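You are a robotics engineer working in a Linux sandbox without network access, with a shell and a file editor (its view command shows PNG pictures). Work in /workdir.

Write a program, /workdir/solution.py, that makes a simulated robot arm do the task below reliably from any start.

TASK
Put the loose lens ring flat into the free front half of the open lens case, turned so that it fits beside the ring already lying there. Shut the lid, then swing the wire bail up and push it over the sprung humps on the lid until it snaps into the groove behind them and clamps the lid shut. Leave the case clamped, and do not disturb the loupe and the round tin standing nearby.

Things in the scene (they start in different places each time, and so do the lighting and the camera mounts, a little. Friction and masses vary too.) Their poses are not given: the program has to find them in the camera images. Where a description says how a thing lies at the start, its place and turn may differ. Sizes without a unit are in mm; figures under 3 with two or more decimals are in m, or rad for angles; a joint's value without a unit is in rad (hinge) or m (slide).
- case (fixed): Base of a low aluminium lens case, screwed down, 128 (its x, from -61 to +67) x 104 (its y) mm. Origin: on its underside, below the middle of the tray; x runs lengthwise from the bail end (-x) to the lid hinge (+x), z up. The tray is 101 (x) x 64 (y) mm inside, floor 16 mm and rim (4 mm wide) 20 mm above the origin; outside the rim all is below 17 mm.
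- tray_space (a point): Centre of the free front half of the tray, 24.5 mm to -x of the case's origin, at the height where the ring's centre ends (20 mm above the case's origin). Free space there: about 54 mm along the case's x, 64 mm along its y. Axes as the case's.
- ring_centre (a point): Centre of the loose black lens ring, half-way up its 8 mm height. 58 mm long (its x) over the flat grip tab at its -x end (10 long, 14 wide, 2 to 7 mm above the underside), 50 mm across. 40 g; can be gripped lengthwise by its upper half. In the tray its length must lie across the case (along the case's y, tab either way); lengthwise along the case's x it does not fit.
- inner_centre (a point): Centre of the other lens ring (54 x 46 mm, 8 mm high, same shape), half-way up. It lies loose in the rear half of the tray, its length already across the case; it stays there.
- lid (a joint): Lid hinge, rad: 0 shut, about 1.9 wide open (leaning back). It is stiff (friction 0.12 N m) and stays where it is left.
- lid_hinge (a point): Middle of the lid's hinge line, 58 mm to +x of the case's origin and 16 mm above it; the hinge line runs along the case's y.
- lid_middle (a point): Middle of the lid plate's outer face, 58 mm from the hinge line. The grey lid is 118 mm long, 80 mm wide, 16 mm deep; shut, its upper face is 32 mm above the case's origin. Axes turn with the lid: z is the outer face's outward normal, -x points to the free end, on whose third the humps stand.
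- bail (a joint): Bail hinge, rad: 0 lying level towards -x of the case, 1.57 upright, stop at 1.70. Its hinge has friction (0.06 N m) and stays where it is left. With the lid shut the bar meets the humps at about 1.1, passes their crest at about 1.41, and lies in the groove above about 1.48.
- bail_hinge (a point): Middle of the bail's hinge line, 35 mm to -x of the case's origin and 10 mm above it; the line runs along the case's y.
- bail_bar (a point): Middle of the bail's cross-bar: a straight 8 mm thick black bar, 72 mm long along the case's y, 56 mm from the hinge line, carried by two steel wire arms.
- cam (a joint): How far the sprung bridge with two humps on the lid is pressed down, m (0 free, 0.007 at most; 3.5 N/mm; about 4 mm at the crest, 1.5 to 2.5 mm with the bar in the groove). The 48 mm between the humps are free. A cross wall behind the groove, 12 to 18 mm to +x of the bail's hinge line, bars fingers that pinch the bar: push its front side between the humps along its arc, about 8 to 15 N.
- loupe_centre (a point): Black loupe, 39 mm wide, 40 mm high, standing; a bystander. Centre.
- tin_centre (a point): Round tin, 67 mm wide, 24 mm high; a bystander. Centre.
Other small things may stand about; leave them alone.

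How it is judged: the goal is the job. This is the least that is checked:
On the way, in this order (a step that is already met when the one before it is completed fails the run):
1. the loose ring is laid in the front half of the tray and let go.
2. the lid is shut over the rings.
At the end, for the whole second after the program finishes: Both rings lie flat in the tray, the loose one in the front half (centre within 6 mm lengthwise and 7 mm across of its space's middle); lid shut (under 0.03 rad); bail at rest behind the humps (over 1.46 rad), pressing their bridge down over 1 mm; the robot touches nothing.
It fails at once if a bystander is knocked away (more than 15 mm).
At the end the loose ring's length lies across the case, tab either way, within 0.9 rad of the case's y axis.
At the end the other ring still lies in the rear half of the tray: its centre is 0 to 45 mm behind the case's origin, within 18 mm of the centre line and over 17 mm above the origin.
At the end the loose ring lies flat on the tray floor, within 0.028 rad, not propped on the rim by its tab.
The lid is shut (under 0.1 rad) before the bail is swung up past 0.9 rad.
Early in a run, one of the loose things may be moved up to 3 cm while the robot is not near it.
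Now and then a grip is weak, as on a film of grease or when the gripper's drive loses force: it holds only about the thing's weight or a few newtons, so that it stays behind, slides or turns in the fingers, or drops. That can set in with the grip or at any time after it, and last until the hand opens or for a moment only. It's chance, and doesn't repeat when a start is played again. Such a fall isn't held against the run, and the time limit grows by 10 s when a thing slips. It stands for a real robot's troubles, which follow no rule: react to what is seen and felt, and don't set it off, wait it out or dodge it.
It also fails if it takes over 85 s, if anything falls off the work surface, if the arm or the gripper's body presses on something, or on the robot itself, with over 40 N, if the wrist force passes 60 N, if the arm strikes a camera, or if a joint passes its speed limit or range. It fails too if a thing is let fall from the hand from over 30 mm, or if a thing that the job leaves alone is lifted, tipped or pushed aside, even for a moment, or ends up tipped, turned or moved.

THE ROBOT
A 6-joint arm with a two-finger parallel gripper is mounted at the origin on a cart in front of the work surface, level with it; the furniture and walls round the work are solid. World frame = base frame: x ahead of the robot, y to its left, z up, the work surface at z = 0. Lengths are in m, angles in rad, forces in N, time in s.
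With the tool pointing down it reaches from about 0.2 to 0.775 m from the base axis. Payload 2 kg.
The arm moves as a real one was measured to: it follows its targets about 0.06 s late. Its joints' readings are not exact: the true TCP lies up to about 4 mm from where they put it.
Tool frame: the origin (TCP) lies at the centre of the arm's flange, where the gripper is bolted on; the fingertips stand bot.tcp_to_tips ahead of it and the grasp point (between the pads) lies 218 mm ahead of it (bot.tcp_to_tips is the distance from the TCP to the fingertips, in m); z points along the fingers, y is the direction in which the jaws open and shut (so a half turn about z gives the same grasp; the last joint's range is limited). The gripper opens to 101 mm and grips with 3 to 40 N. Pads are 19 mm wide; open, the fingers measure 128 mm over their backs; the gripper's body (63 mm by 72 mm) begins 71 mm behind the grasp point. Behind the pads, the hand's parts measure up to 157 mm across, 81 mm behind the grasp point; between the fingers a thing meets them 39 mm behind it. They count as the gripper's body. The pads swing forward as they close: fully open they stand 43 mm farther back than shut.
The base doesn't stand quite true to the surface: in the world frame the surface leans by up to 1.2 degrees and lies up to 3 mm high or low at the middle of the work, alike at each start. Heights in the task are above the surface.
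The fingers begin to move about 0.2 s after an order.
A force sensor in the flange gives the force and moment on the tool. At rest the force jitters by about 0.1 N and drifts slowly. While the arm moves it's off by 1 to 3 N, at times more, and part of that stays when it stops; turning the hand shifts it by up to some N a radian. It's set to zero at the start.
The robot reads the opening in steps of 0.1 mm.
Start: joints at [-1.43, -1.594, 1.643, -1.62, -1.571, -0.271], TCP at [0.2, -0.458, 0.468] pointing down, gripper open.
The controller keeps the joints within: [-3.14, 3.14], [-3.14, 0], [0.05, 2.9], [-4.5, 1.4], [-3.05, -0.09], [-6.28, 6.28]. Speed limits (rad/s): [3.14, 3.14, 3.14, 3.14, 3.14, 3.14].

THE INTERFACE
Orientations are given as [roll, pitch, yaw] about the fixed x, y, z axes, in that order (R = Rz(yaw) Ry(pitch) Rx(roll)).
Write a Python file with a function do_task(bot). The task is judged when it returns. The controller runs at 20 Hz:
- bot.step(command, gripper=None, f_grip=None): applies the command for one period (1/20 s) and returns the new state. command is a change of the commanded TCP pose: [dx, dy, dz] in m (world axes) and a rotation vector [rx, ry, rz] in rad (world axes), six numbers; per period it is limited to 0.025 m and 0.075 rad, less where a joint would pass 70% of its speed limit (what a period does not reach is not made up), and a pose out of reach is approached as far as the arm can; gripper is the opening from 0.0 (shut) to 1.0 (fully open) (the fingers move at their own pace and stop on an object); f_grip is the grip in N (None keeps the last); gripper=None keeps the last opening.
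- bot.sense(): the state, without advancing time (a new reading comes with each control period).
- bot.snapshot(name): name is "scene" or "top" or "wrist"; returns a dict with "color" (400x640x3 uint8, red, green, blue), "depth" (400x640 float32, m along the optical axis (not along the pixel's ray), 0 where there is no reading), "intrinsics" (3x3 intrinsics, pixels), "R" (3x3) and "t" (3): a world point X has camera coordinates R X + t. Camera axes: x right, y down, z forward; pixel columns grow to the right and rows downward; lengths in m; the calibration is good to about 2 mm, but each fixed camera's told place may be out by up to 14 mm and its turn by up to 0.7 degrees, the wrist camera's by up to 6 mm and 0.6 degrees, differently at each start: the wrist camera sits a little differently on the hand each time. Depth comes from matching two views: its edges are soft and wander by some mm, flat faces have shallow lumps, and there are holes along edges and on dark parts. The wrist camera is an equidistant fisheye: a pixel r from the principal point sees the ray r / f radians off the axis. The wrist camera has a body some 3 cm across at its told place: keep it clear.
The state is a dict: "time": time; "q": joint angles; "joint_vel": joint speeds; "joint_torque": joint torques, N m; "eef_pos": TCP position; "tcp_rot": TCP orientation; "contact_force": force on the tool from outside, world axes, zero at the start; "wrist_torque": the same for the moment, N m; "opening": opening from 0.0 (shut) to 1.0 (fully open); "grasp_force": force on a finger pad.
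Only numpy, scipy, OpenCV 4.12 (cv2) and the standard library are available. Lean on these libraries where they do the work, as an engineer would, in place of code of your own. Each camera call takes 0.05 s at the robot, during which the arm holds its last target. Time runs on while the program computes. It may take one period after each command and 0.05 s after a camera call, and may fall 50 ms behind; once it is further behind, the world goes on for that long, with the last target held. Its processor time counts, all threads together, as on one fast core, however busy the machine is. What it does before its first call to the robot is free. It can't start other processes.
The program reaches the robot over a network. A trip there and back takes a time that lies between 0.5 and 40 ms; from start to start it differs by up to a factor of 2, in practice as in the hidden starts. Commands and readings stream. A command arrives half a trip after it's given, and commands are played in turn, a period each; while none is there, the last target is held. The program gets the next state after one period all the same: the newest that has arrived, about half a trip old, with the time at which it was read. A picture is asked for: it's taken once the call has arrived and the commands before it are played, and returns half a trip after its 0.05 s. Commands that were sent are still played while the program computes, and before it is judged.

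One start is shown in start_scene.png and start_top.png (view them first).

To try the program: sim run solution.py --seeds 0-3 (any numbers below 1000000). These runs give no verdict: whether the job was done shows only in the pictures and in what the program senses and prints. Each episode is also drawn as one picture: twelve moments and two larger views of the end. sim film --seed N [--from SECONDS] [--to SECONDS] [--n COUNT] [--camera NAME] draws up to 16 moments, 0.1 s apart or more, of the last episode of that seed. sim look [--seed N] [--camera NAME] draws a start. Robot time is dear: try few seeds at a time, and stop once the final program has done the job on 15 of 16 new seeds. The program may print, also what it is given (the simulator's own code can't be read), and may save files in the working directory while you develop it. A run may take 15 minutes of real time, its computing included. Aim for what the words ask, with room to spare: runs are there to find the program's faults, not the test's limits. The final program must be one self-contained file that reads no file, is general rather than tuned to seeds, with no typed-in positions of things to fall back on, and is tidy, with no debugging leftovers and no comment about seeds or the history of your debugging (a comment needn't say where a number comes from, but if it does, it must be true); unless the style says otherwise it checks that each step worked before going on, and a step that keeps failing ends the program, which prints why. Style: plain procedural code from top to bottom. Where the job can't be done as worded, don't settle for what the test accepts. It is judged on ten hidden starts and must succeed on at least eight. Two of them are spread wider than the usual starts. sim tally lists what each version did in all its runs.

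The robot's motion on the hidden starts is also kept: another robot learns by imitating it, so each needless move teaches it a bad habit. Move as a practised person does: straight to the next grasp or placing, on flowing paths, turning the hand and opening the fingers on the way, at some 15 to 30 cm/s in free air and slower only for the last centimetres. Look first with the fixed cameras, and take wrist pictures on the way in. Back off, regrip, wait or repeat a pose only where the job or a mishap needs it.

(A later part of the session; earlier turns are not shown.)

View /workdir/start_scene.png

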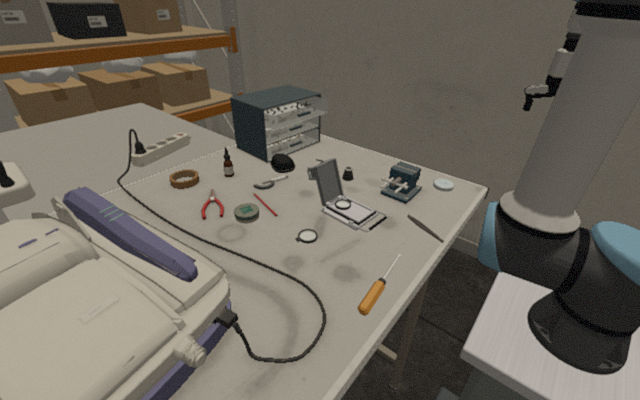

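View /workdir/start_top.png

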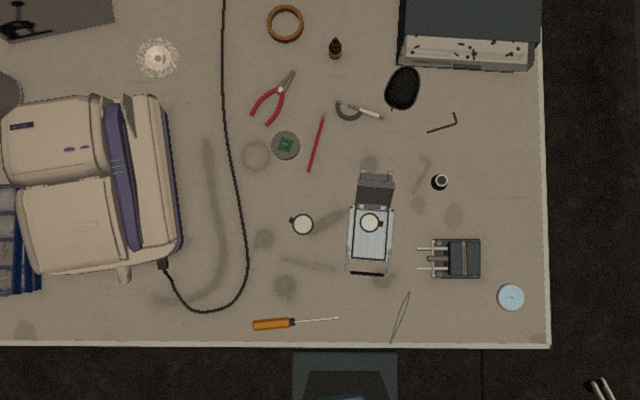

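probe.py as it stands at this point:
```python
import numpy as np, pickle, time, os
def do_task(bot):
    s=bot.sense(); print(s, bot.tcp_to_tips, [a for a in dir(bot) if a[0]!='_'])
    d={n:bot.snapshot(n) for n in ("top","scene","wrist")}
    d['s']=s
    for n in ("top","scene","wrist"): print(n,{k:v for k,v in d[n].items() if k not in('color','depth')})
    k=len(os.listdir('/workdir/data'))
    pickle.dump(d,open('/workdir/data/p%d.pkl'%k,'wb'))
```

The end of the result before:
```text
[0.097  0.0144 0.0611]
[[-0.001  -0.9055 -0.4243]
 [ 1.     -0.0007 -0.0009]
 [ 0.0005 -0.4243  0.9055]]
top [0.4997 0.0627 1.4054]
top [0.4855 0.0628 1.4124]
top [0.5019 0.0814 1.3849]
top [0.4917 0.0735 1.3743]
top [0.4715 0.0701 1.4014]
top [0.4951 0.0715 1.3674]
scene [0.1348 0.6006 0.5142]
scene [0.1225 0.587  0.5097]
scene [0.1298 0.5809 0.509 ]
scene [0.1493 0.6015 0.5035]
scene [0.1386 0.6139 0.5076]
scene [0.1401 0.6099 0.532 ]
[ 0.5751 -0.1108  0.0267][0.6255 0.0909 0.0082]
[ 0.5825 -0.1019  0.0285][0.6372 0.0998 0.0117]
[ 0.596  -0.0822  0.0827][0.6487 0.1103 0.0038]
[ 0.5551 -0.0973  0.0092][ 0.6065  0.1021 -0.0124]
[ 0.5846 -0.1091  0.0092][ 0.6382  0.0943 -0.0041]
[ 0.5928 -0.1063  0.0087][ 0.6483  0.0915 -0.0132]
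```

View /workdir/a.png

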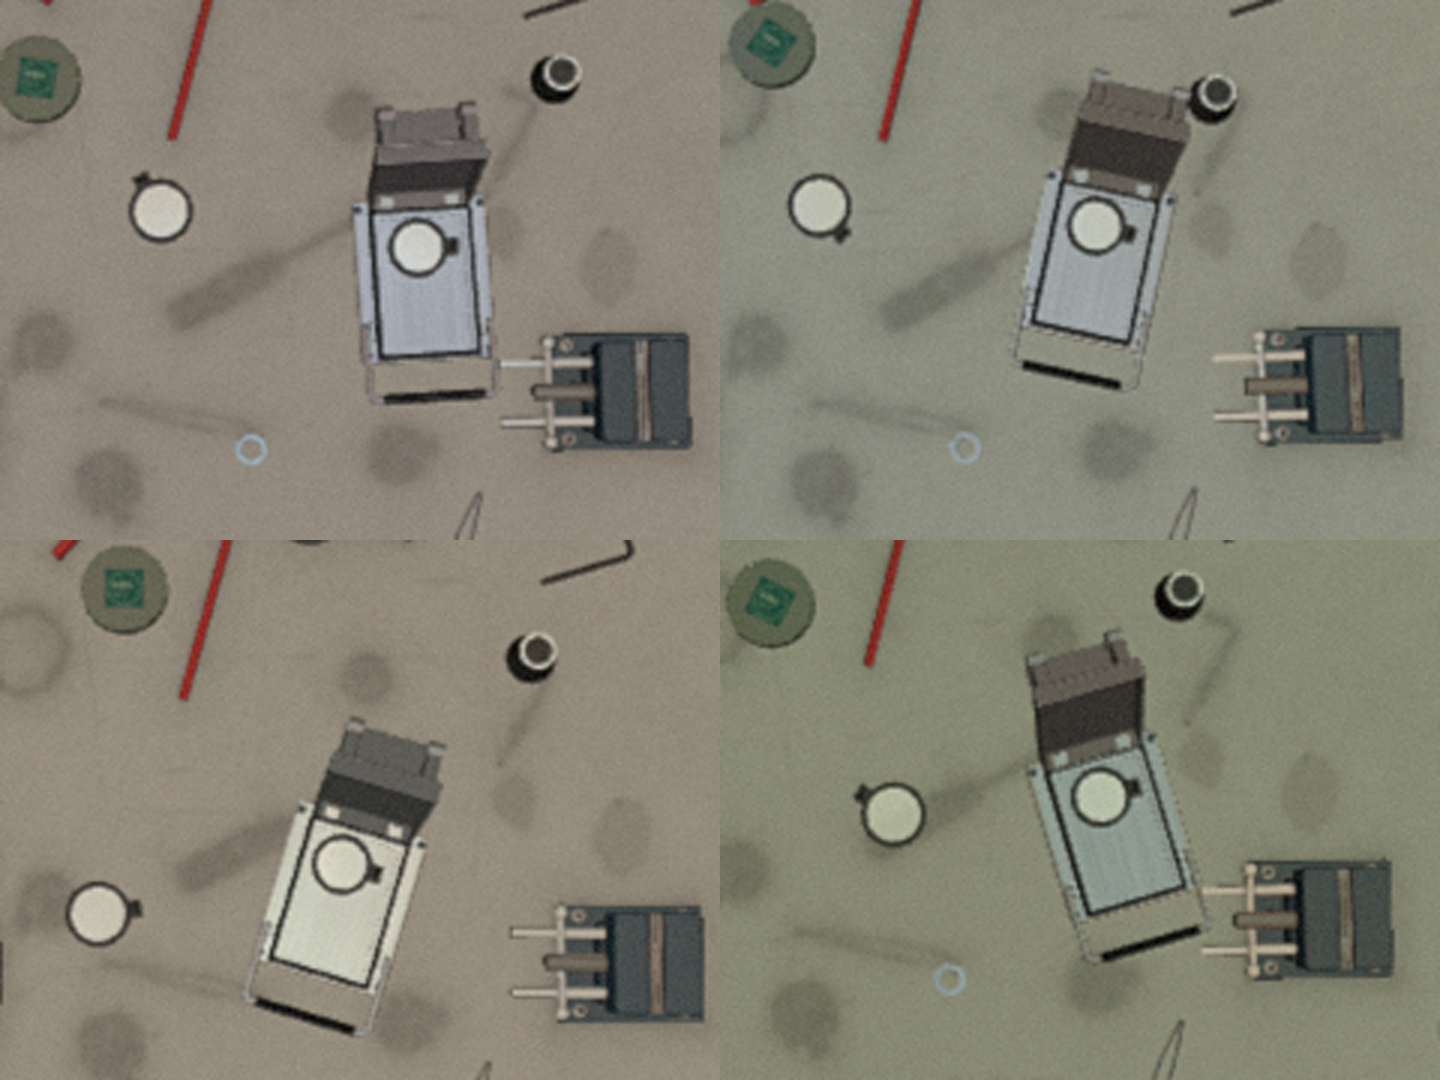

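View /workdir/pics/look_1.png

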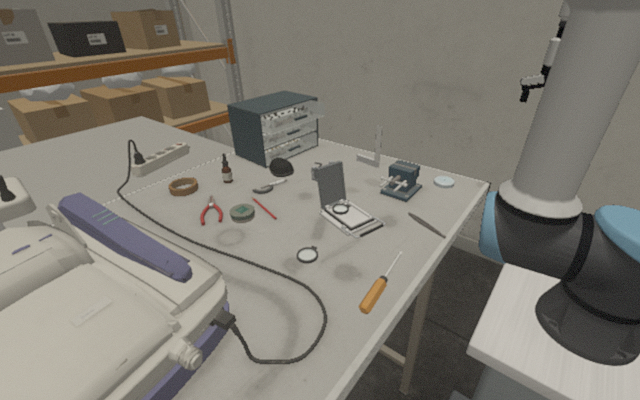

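```bash
cd /workdir; cat > lib0.py <<'E'
import numpy as np, pickle
from scipy.spatial.transform import Rotation as Ro
def down(yaw): return Ro.from_euler('xyz',[np.pi,0,yaw])
class A:
    def __init__(s,bot):
        s.bot=bot; s.s=bot.sense(); s.p=s.s['eef_pos'].copy(); s.R=Ro.from_euler('xyz',s.s['tcp_rot']); s.log=[]
    def go(s,p,R,v=.25,g=None,f=None):
        p=np.array(p,float);d=p-s.p; rv=(R*s.R.inv()).as_rotvec()
        n=int(max(np.linalg.norm(d)/v,np.linalg.norm(rv)/.8)*20*1.3)+2
        u=np.diff((1-np.cos(np.linspace(0,np.pi,n+1)))/2)
        for k in u: s.s=s.bot.step(np.r_[d*k,rv*k],g,f); s.log.append(s.s)
        s.p=p;s.R=R
    def wait(s,n,g=None,f=None):
        for i in range(n): s.s=s.bot.step(np.zeros(6),g,f); s.log.append(s.s)
    def snap(s,*names):
        d={n:s.bot.snapshot(n) for n in names}; d['s']=s.bot.sense(); return d
E
cat lib0.py > probe.py; cat >> probe.py <<'E'
def do_task(bot):
    a=A(bot);out=[]
    out.append(a.snap('top','scene','wrist'))
    for p,yaw in [((.5,-.05,.42),-.3),((.5,-.05,.33),-.3),((.48,-.03,.28),-.3),((.48,-.03,.33),-1.87),((.48,-.03,.33),-3.44),((.48,-.03,.28),-3.44),((.52,.14,.33),-2),((.52,.14,.26),-2)]:
        a.go(p,down(yaw),g=.75);a.wait(6);out.append(a.snap('wrist'));print(a.s['eef_pos']-a.p,a.s['q'],a.s['contact_force'])
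    a.go((.33,.33,.56),down(-.95));
    for g in (1,.8,.6,.4,.2,0):
        n=len(a.log);a.wait(16,g);print([round(s['opening'],3) for s in a.log[n:]]);out.append(a.snap('scene','wrist'))
    a.go((.33,.33,.56),down(-2.52));a.wait(5);out.append(a.snap('scene','wrist'))
    n=len(a.log);a.wait(30,1);print([round(s['opening'],3) for s in a.log[n:]])
    pickle.dump((out,a.log),open('/workdir/data/q0.pkl','wb'))
E
sim run probe.py --seeds 0; cat > v3.py <<'E'
import pickle,cv2,numpy as np
O,L=pickle.load(open('data/q0.pkl','rb'))
def grid(ims,n):
    ims=ims+[ims[0]*0]*(-len(ims)%n)
    return np.vstack([np.hstack(ims[i:i+n]) for i in range(0,len(ims),n)])
cv2.imwrite('a.png',grid([d['wrist']['color'][...,::-1] for d in O[1:9]],2))
cv2.imwrite('b.png',grid([cv2.resize(d['scene']['color'][:,160:480,::-1],None,fx=1.5,fy=1.5) for d in O[9:]],4))
E
python3 v3.py
```

View /workdir/a.png

View /workdir/b.png

```text
seed 0: ran (29.47 s)
  peaks (forces smoothed over 0.04 s; joint_speed as a share of its limit): {'wrist_N': 1.91, 'joint_speed': 0.29}
  printed:
    [ 6.22519876e-06  1.21900896e-05 -1.05995946e-05] [-0.369576 -1.574916  1.749288 -1.745148 -1.5708   -0.0696  ] [-8.3913723  -2.16020757 -0.35091269]
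    [ 7.18686678e-06 -6.47424634e-07 -2.68054781e-05] [-0.3696   -1.511364  1.9242   -1.983576 -1.5708   -0.0696  ] [-9.2605177  -1.72640906  0.02657865]
    [ 6.73878291e-07  1.45107603e-05 -2.30665643e-05] [-0.344748 -1.502448  2.058852 -2.127156 -1.5708   -0.044772] [-8.76280264 -2.14309803 -0.16055735]
    [ 4.40741795e-06  1.39149479e-06 -1.32474557e-06] [-0.344772 -1.563396  1.978236 -1.98564  -1.5708    1.525224] [ 6.81526522 -3.36062153 -0.95976866]
    [ 4.40741795e-06  1.39149479e-06 -1.32474557e-06] [-0.344772 -1.563396  1.978236 -1.98564  -1.5708    3.095232] [  4.36136912 -18.58900494   0.02440027]
    [ 8.70581680e-06 -1.52125216e-07 -4.00432575e-05] [-0.344772 -1.5024    2.05884  -2.127156 -1.5708    3.095232] [  4.90792901 -18.71560511   0.12965833]
    [ 2.66589329e-06  5.47987413e-06 -5.26971634e-06] [ 0.011532 -1.42692   1.829592 -1.97346  -1.5708    2.011524] [ 6.96323037 -5.34809764 -0.06391751]
    [ 7.61955954e-06 -7.22453965e-07 -4.17446965e-05] [ 0.01152  -1.344684  1.932    -2.158032 -1.5708    2.011524] [ 7.13933584 -5.27202974  0.17628741]
    [0.75, 0.75, 0.75, 0.75, 0.754, 0.81, 0.867, 0.916, 0.956, 0.988, 0.999, 0.999, 0.999, 0.999, 0.999, 0.999]
    [0.999, 0.999, 0.999, 0.999, 0.997, 0.968, 0.932, 0.886, 0.831, 0.801, 0.8, 0.8, 0.8, 0.8, 0.8, 0.8]
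    [0.8, 0.8, 0.8, 0.8, 0.795, 0.741, 0.677, 0.614, 0.6, 0.6, 0.6, 0.6, 0.6, 0.6, 0.6, 0.6]
    [0.6, 0.6, 0.6, 0.6, 0.595, 0.54, 0.477, 0.413, 0.4, 0.4, 0.4, 0.4, 0.4, 0.4, 0.4, 0.4]
    [0.4, 0.4, 0.4, 0.4, 0.396, 0.34, 0.276, 0.214, 0.201, 0.2, 0.2, 0.2, 0.2, 0.2, 0.2, 0.2]
    [0.2, 0.2, 0.2, 0.2, 0.195, 0.139, 0.077, 0.014, 0.0, 0.0, -0.0, -0.0, -0.0, -0.0, -0.0, -0.0]
    [-0.0, -0.0, -0.0, -0.0, 0.005, 0.06, 0.123, 0.186, 0.25, 0.312, 0.375, 0.439, 0.501, 0.564, 0.627, 0.691, 0.753, 0.815, 0.871, 0.919, 0.959, 0.99, 0.999, 0.999, 0.999, 0.999, 0.999, 0.999, 0.999, 0.999]
seed 0 drawn, picture: /workdir/pics/film_7_0.png
1 run
```

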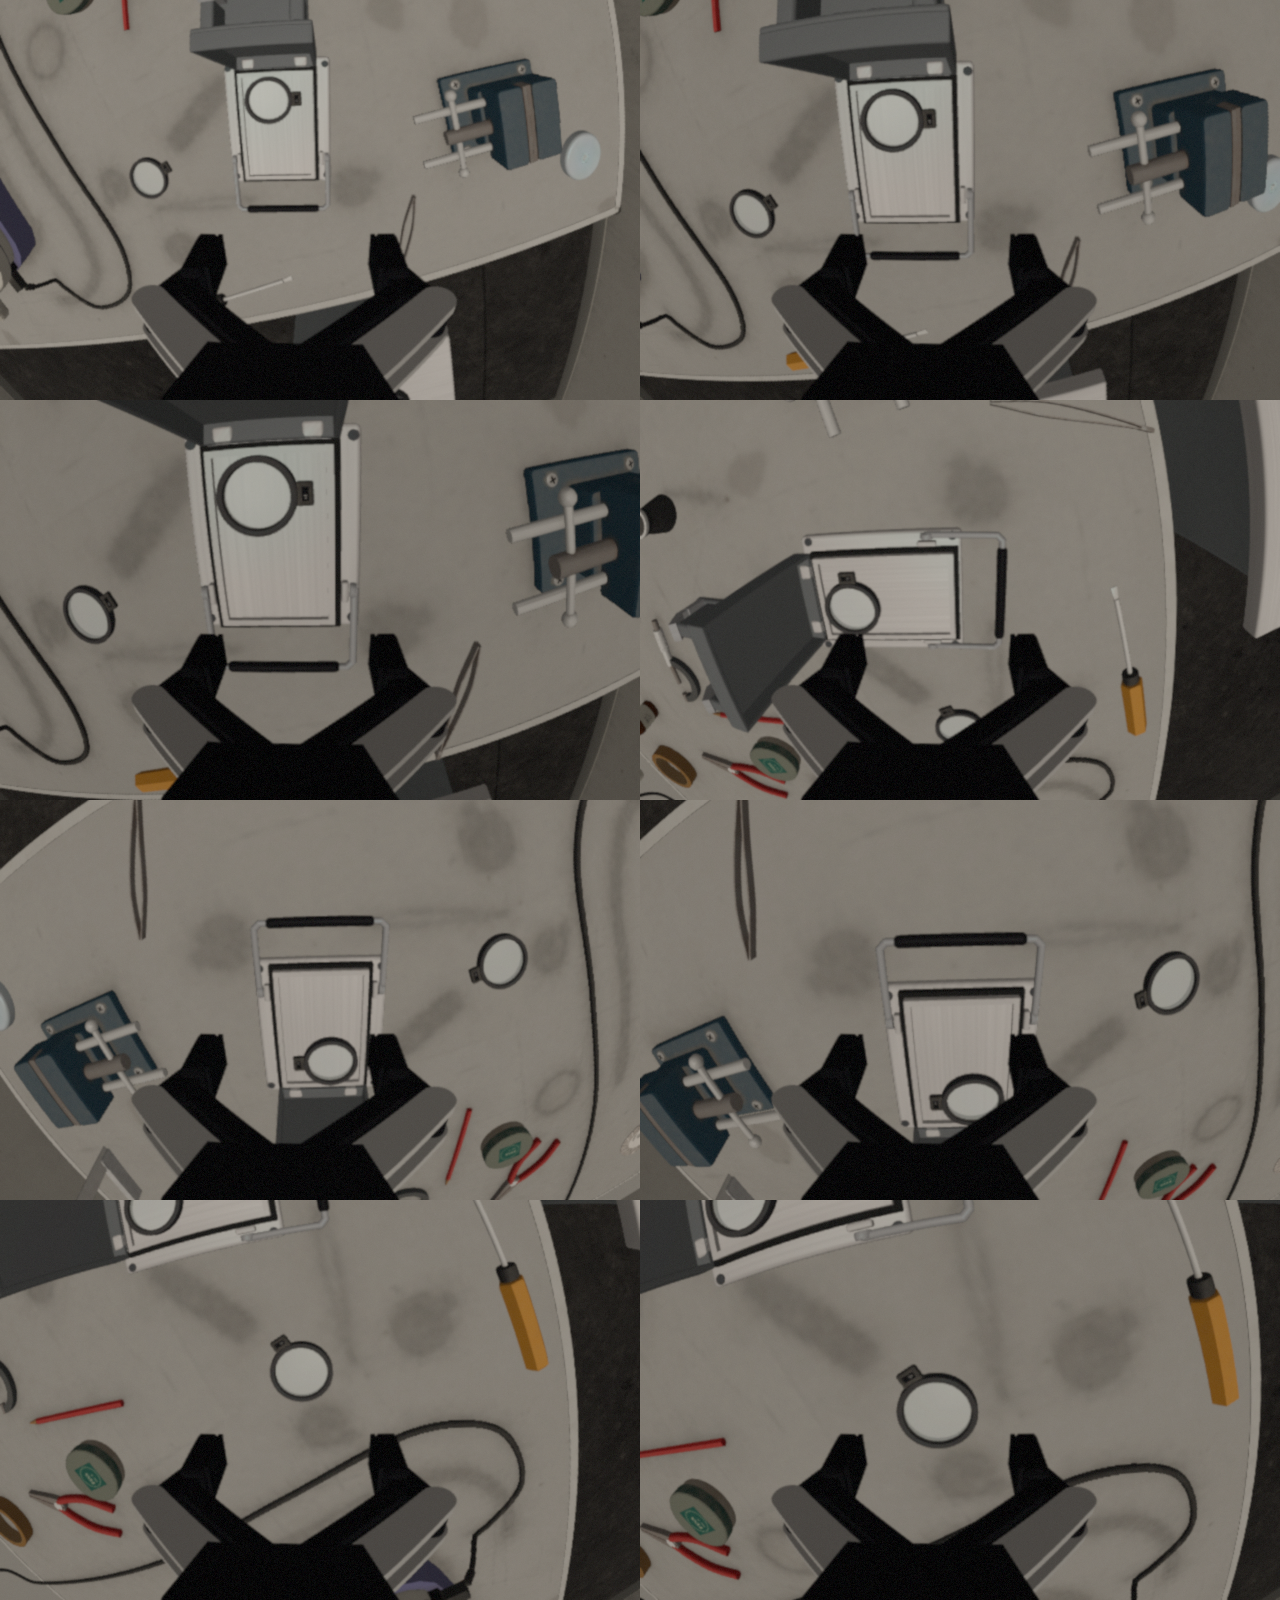

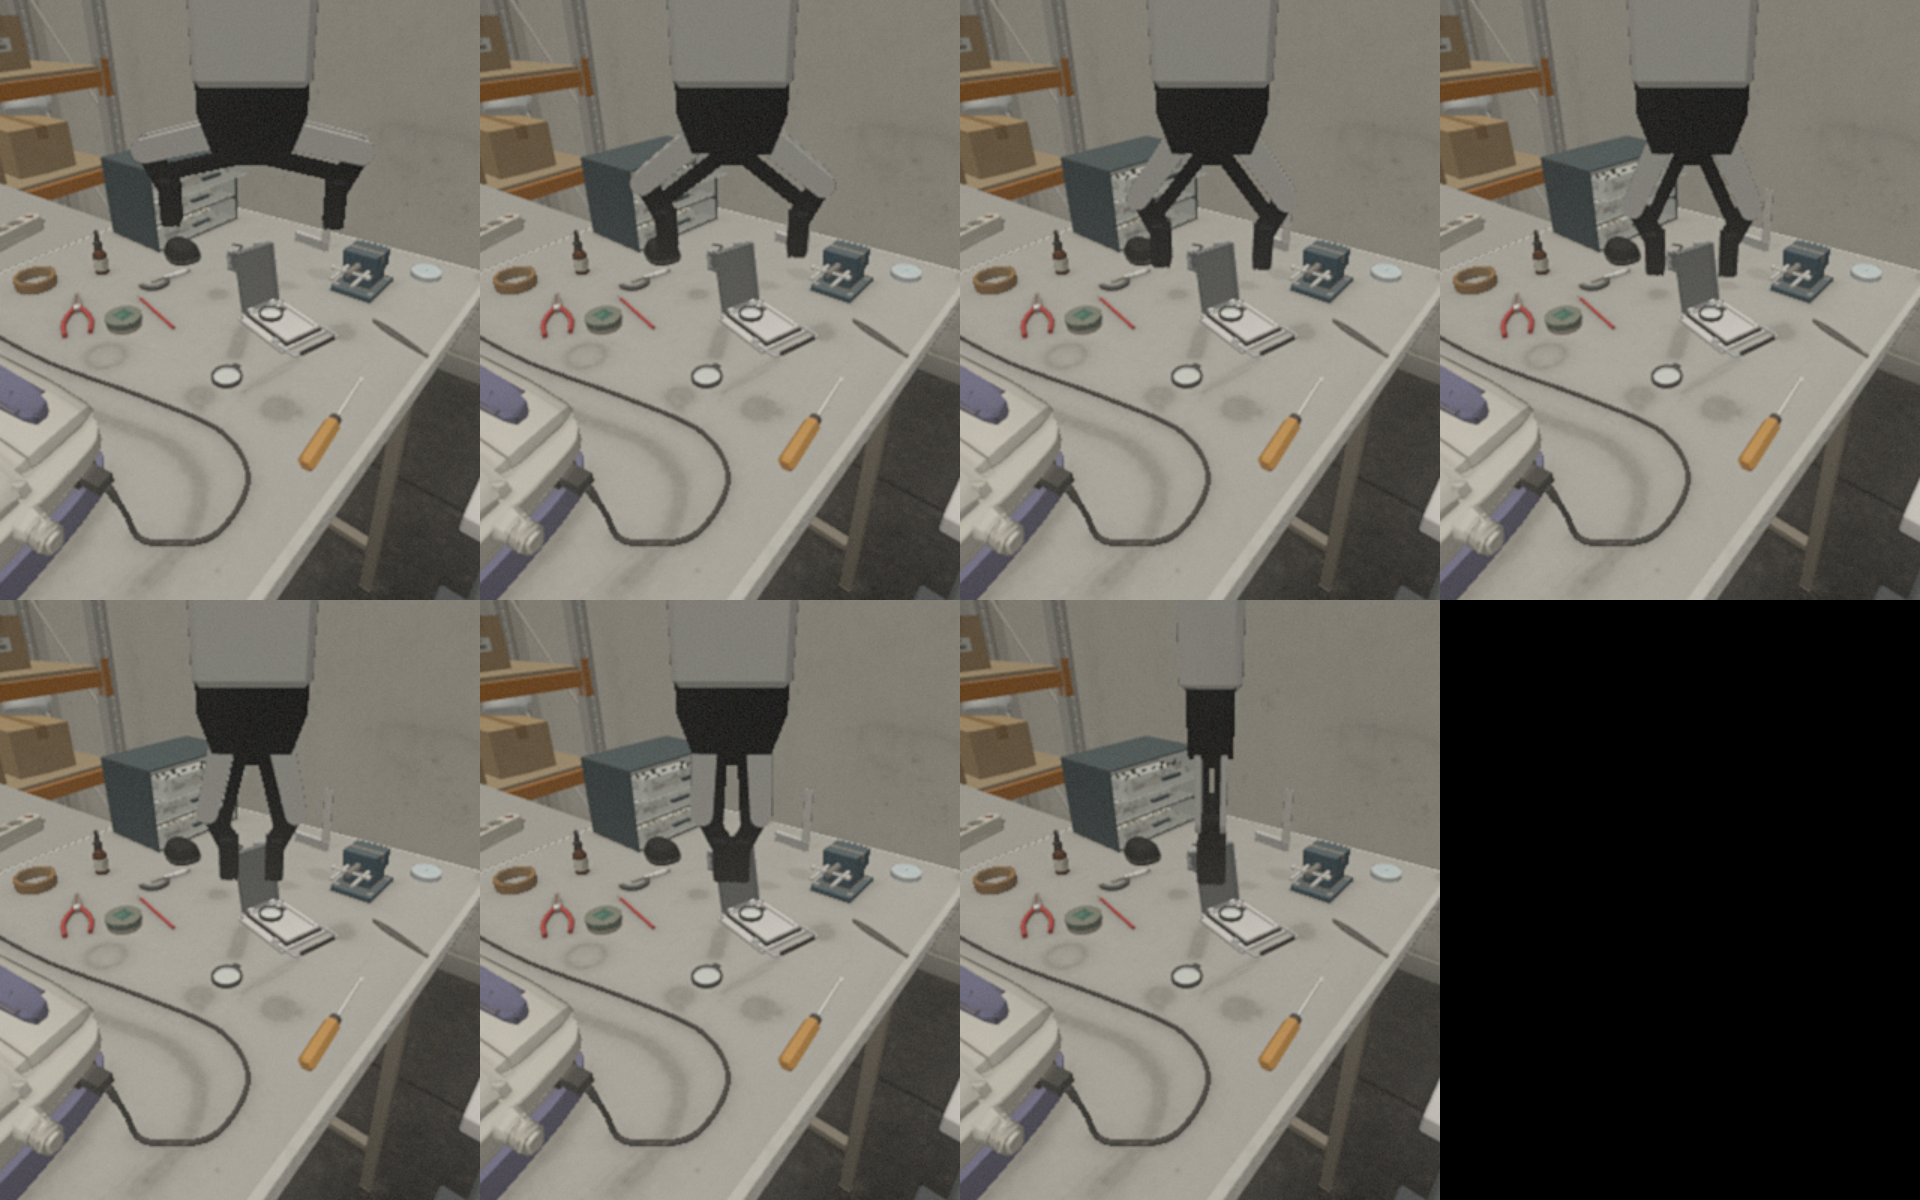

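```bash
cd /workdir; cat > v4.py <<'E'
import pickle,cv2,numpy as np
np.set_printoptions(precision=4,suppress=True)
O,L=pickle.load(open('data/q0.pkl','rb'))
def grid(ims,n):
    ims=ims+[ims[0]*0]*(-len(ims)%n)
    return np.vstack([np.hstack(ims[i:i+n]) for i in range(0,len(ims),n)])
def cloud(c):
    K=c['intrinsics'];v,u=np.mgrid[:400,:640];x=(u-K[0,2])/K[0,0];y=(v-K[1,2])/K[0,0];r=np.hypot(x,y)+1e-9
    k=np.tan(r)/r;z=c['depth'];return (np.stack([x*k*z,y*k*z,z],-1)-c['t'])@c['R']
ims=[]
for d in O[1:9]:
    c=d['wrist'];W=cloud(c);h=W[...,2];m=(abs(h)<.02)&(c['depth']>0)&(np.hypot(W[...,0]-.5,W[...,1]-.03)<.22)
    P=W[m];w=np.ones(len(P),bool)
    for t in(.008,.004,.003,.002,.002):
        A=np.c_[P[:,0]-.5,P[:,1],np.ones(len(P))];co=np.linalg.lstsq(A[w],P[w,2],rcond=None)[0];r=P[:,2]-A@co;w=abs(r)<t
    print(co,r[w].std(),w.mean())
    h=h-(co[0]*(W[...,0]-.5)+co[1]*W[...,1]+co[2])
    im=cv2.applyColorMap(np.clip((h+.005)/.035*255,0,255).astype('u1'),cv2.COLORMAP_TURBO);im[c['depth']==0]=0;ims.append(im)
cv2.imwrite('a.png',grid(ims[2:],2))
z=lambda i,r,c:cv2.resize(cv2.convertScaleAbs(O[i]['wrist']['color'][r:r+270,c:c+260,::-1],alpha=1.4),None,fx=3.5,fy=3.5,interpolation=cv2.INTER_CUBIC)
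cv2.imwrite('b.png',grid([z(3,10,160),z(6,110,190),z(4,100,10),z(8,100,170)],2))
E
python3 v4.py
```

View /workdir/a.png

View /workdir/b.png

```text
[-0.008  -0.0062  0.0049] 0.000760793117674486 0.8925430930163767
[-0.0081 -0.0062  0.0049] 0.0006884393565990594 0.8859621974135072
[-0.0082 -0.006   0.0047] 0.000660378033259334 0.8749791617312872
[-0.0001 -0.0168  0.0047] 0.0006994796421391734 0.9030530093347786
[-0.0109 -0.0249  0.0043] 0.0007023524074340227 0.8974315496376682
[-0.011  -0.0249  0.0042] 0.0006679339065472926 0.898290083645887
[-0.0004 -0.0168  0.0045] 0.0006992618979574397 0.8944982108002603
[-0.0003 -0.0168  0.0044] 0.000646753339932771 0.8893629902985397
```

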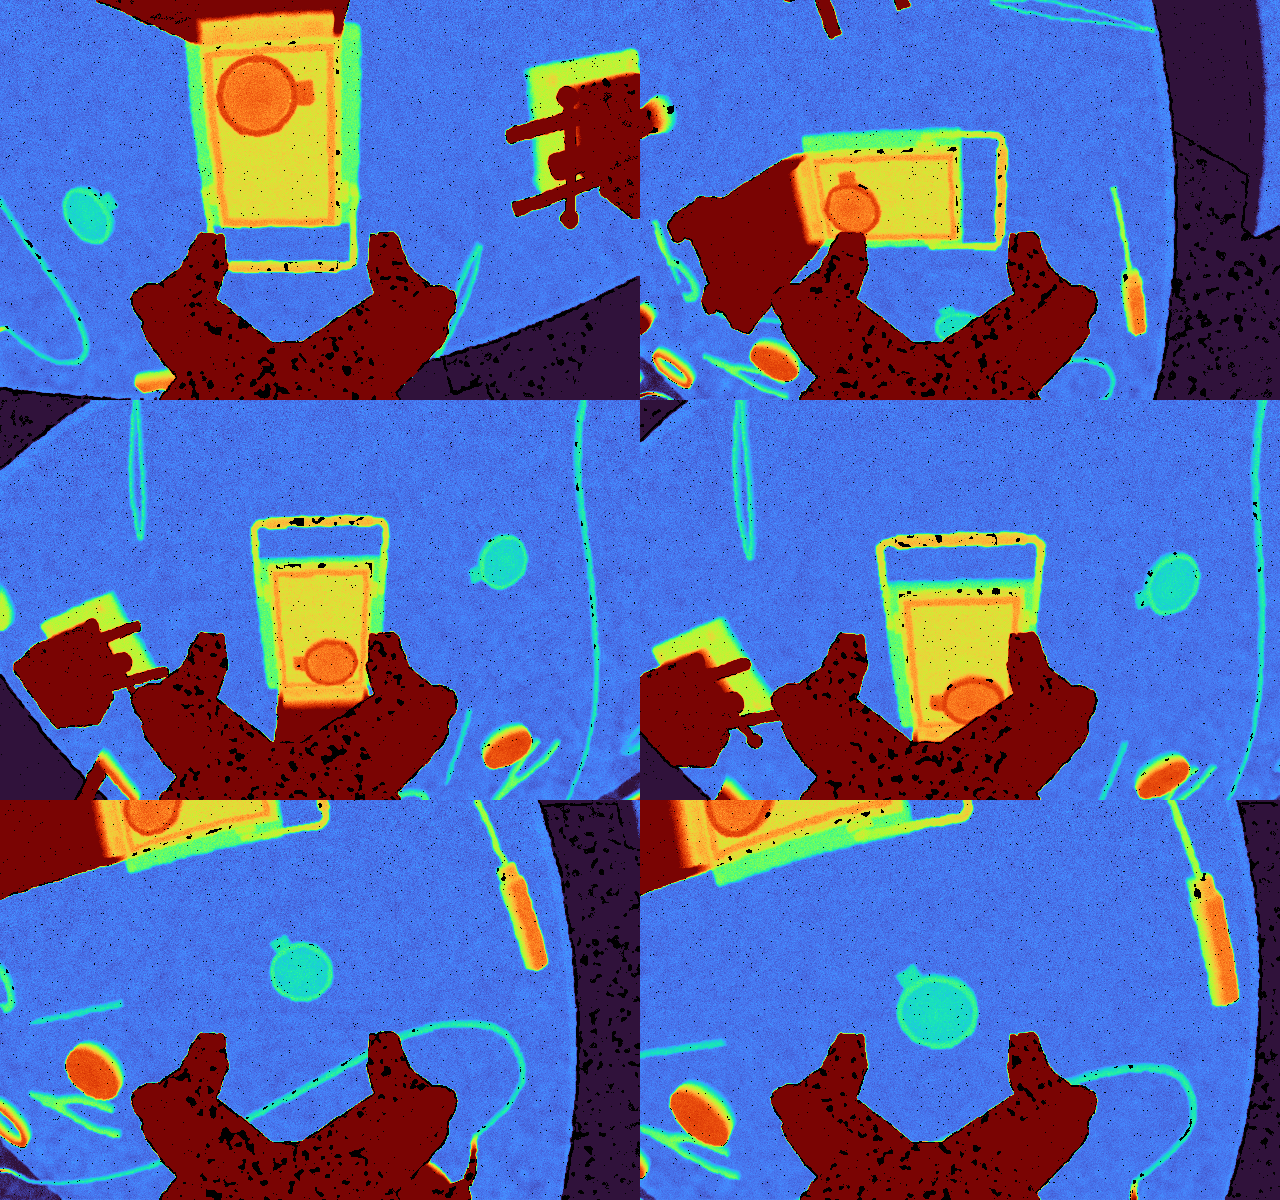

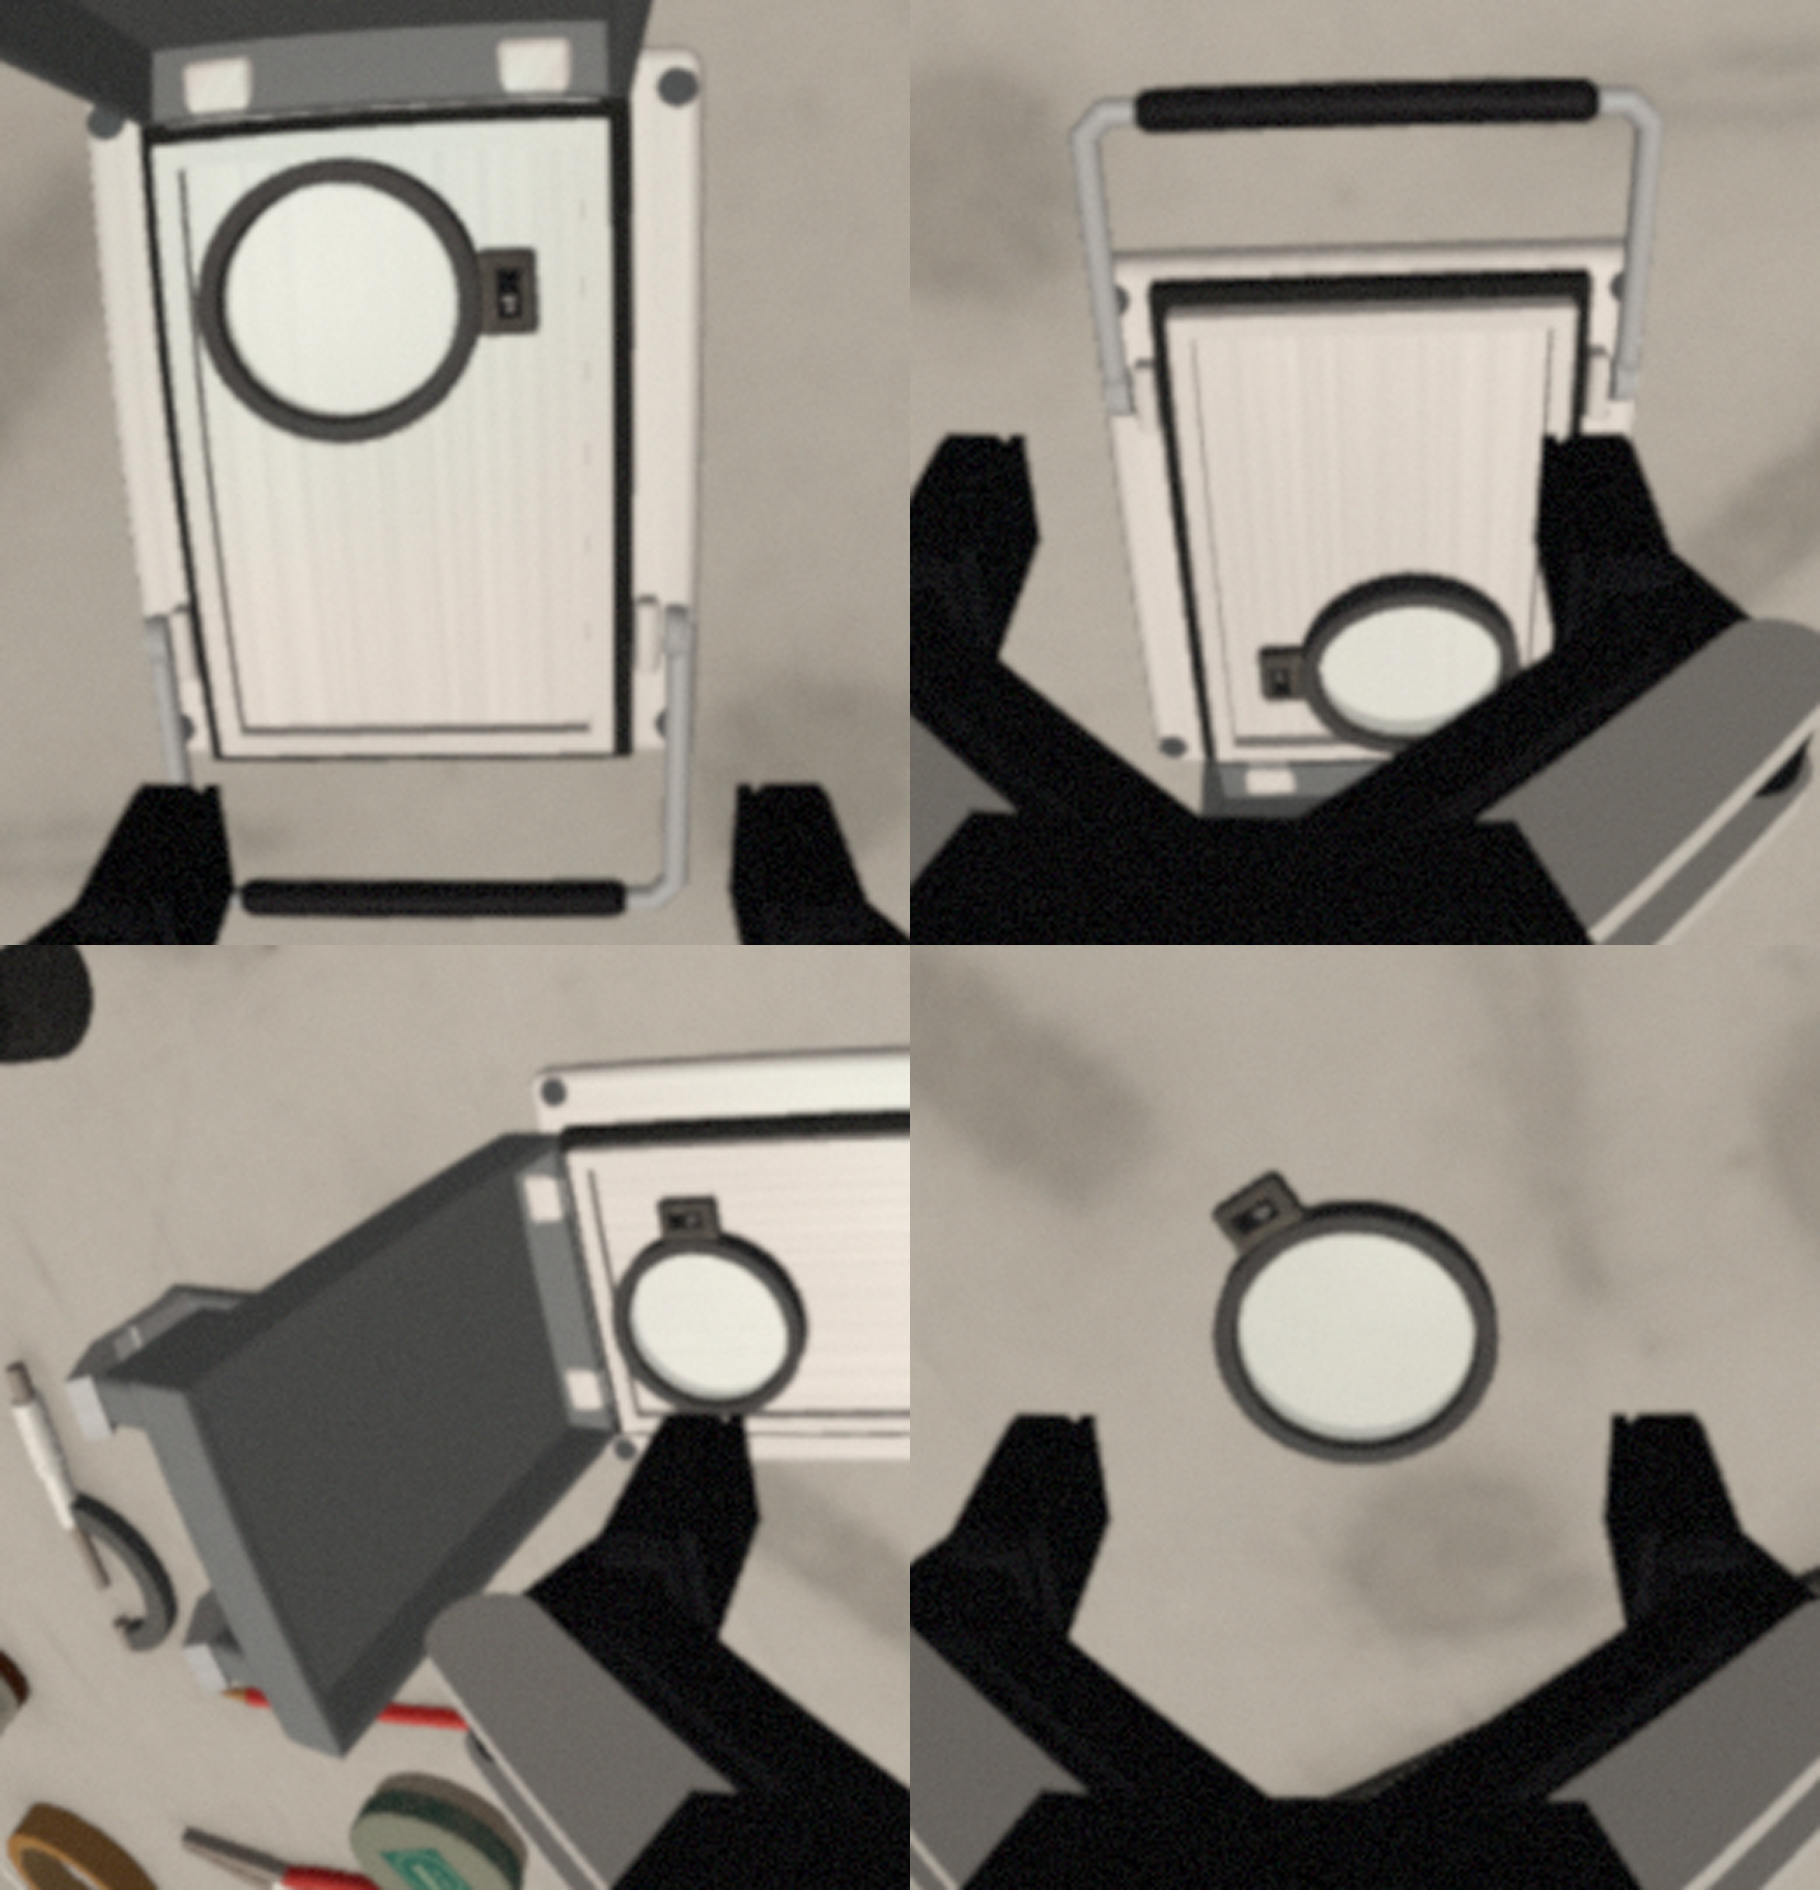

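```bash
cd /workdir; cat > u.py <<'E'
import pickle,cv2,numpy as np
from scipy.spatial.transform import Rotation as Ro
np.set_printoptions(precision=4,suppress=True,linewidth=150)
def grid(ims,n):
    ims=ims+[ims[0]*0]*(-len(ims)%n)
    return np.vstack([np.hstack(ims[i:i+n]) for i in range(0,len(ims),n)])
def cloud(c):
    K=c['intrinsics'];v,u=np.mgrid[:400,:640];x=(u-K[0,2])/K[0,0];y=(v-K[1,2])/K[0,0];r=np.hypot(x,y)+1e-9
    k=np.tan(r)/r;z=c['depth'];return (np.stack([x*k*z,y*k*z,z],-1)-c['t'])@c['R']
def plane(c,W):
    h=W[...,2];m=(abs(h)<.02)&(c['depth']>0)&(np.hypot(W[...,0]-.5,W[...,1]-.03)<.25)
    P=W[m];w=np.ones(len(P),bool)
    for t in(.008,.004,.003,.002,.002):
        A=np.c_[P[:,0]-.5,P[:,1],np.ones(len(P))];co=np.linalg.lstsq(A[w],P[w,2],rcond=None)[0];r=P[:,2]-A@co;w=abs(r)<t
    return co
def proj(c,X):
    P=X@c['R'].T+c['t'];r=np.hypot(P[...,0],P[...,1])+1e-12;k=np.arctan2(r,P[...,2])/r;K=c['intrinsics']
    return P[...,:2]*k[...,None]*K[0,0]+K[:2,2]
def frame(co,x,y,yaw):
    n=np.array([-co[0],-co[1],1]);n/=np.linalg.norm(n);a=np.array([np.cos(yaw),np.sin(yaw),0]);a-=n*(a@n);a/=np.linalg.norm(a)
    return np.array([x,y,co[0]*(x-.5)+co[1]*y+co[2]]),np.c_[a,np.cross(n,a),n]
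def ticks(im,x0,y0,s):
    for v in range(-200,200,10):
        px=int(round((v-x0)*s));py=int(round((y0-v)*s))
        cv2.line(im,(px,0),(px,8),(0,0,255));cv2.putText(im,str(v),(px-10,20),0,.35,(0,0,255))
        cv2.line(im,(0,py),(8,py),(0,0,255));cv2.putText(im,str(v),(10,py+4),0,.35,(0,0,255))
    return im
E
cat > v5.py <<'E'
from u import *
O,L=pickle.load(open('data/q0.pkl','rb'))
ims=[]
for i in (3,4,6):
    c=O[i]['wrist'];W=cloud(c);co=plane(c,W);o,R=frame(co,.505,-.04,-.3)
    gx,gy=np.meshgrid(np.arange(-110,90,.25),np.arange(70,-70,-.25))
    uv=proj(c,o+np.stack([gx,gy,gx*0+16],-1)@R.T/1000).astype('f4')
    ims.append(ticks(cv2.remap(cv2.convertScaleAbs(c['color'][...,::-1],alpha=1.4),uv,None,cv2.INTER_CUBIC),-110,70,4))
    Q=((W-o)@R*1000)[c['depth']>0];Q=Q[(Q[:,2]<40)];Q=Q[np.argsort(Q[:,2])]
    im=np.zeros((560,800),'u1')
    ii=((70-Q[:,1])*4).astype(int);jj=((Q[:,0]+110)*4).astype(int);m=(ii>=0)&(ii<560)&(jj>=0)&(jj<800)
    im[ii[m],jj[m]]=np.clip((Q[m,2]+3)*8,1,255)
    ims.append(ticks(cv2.applyColorMap(cv2.dilate(im,np.ones((3,3))),cv2.COLORMAP_TURBO),-110,70,4))
cv2.imwrite('a.png',grid(ims,2))
E
python3 v5.py
```

View /workdir/a.png

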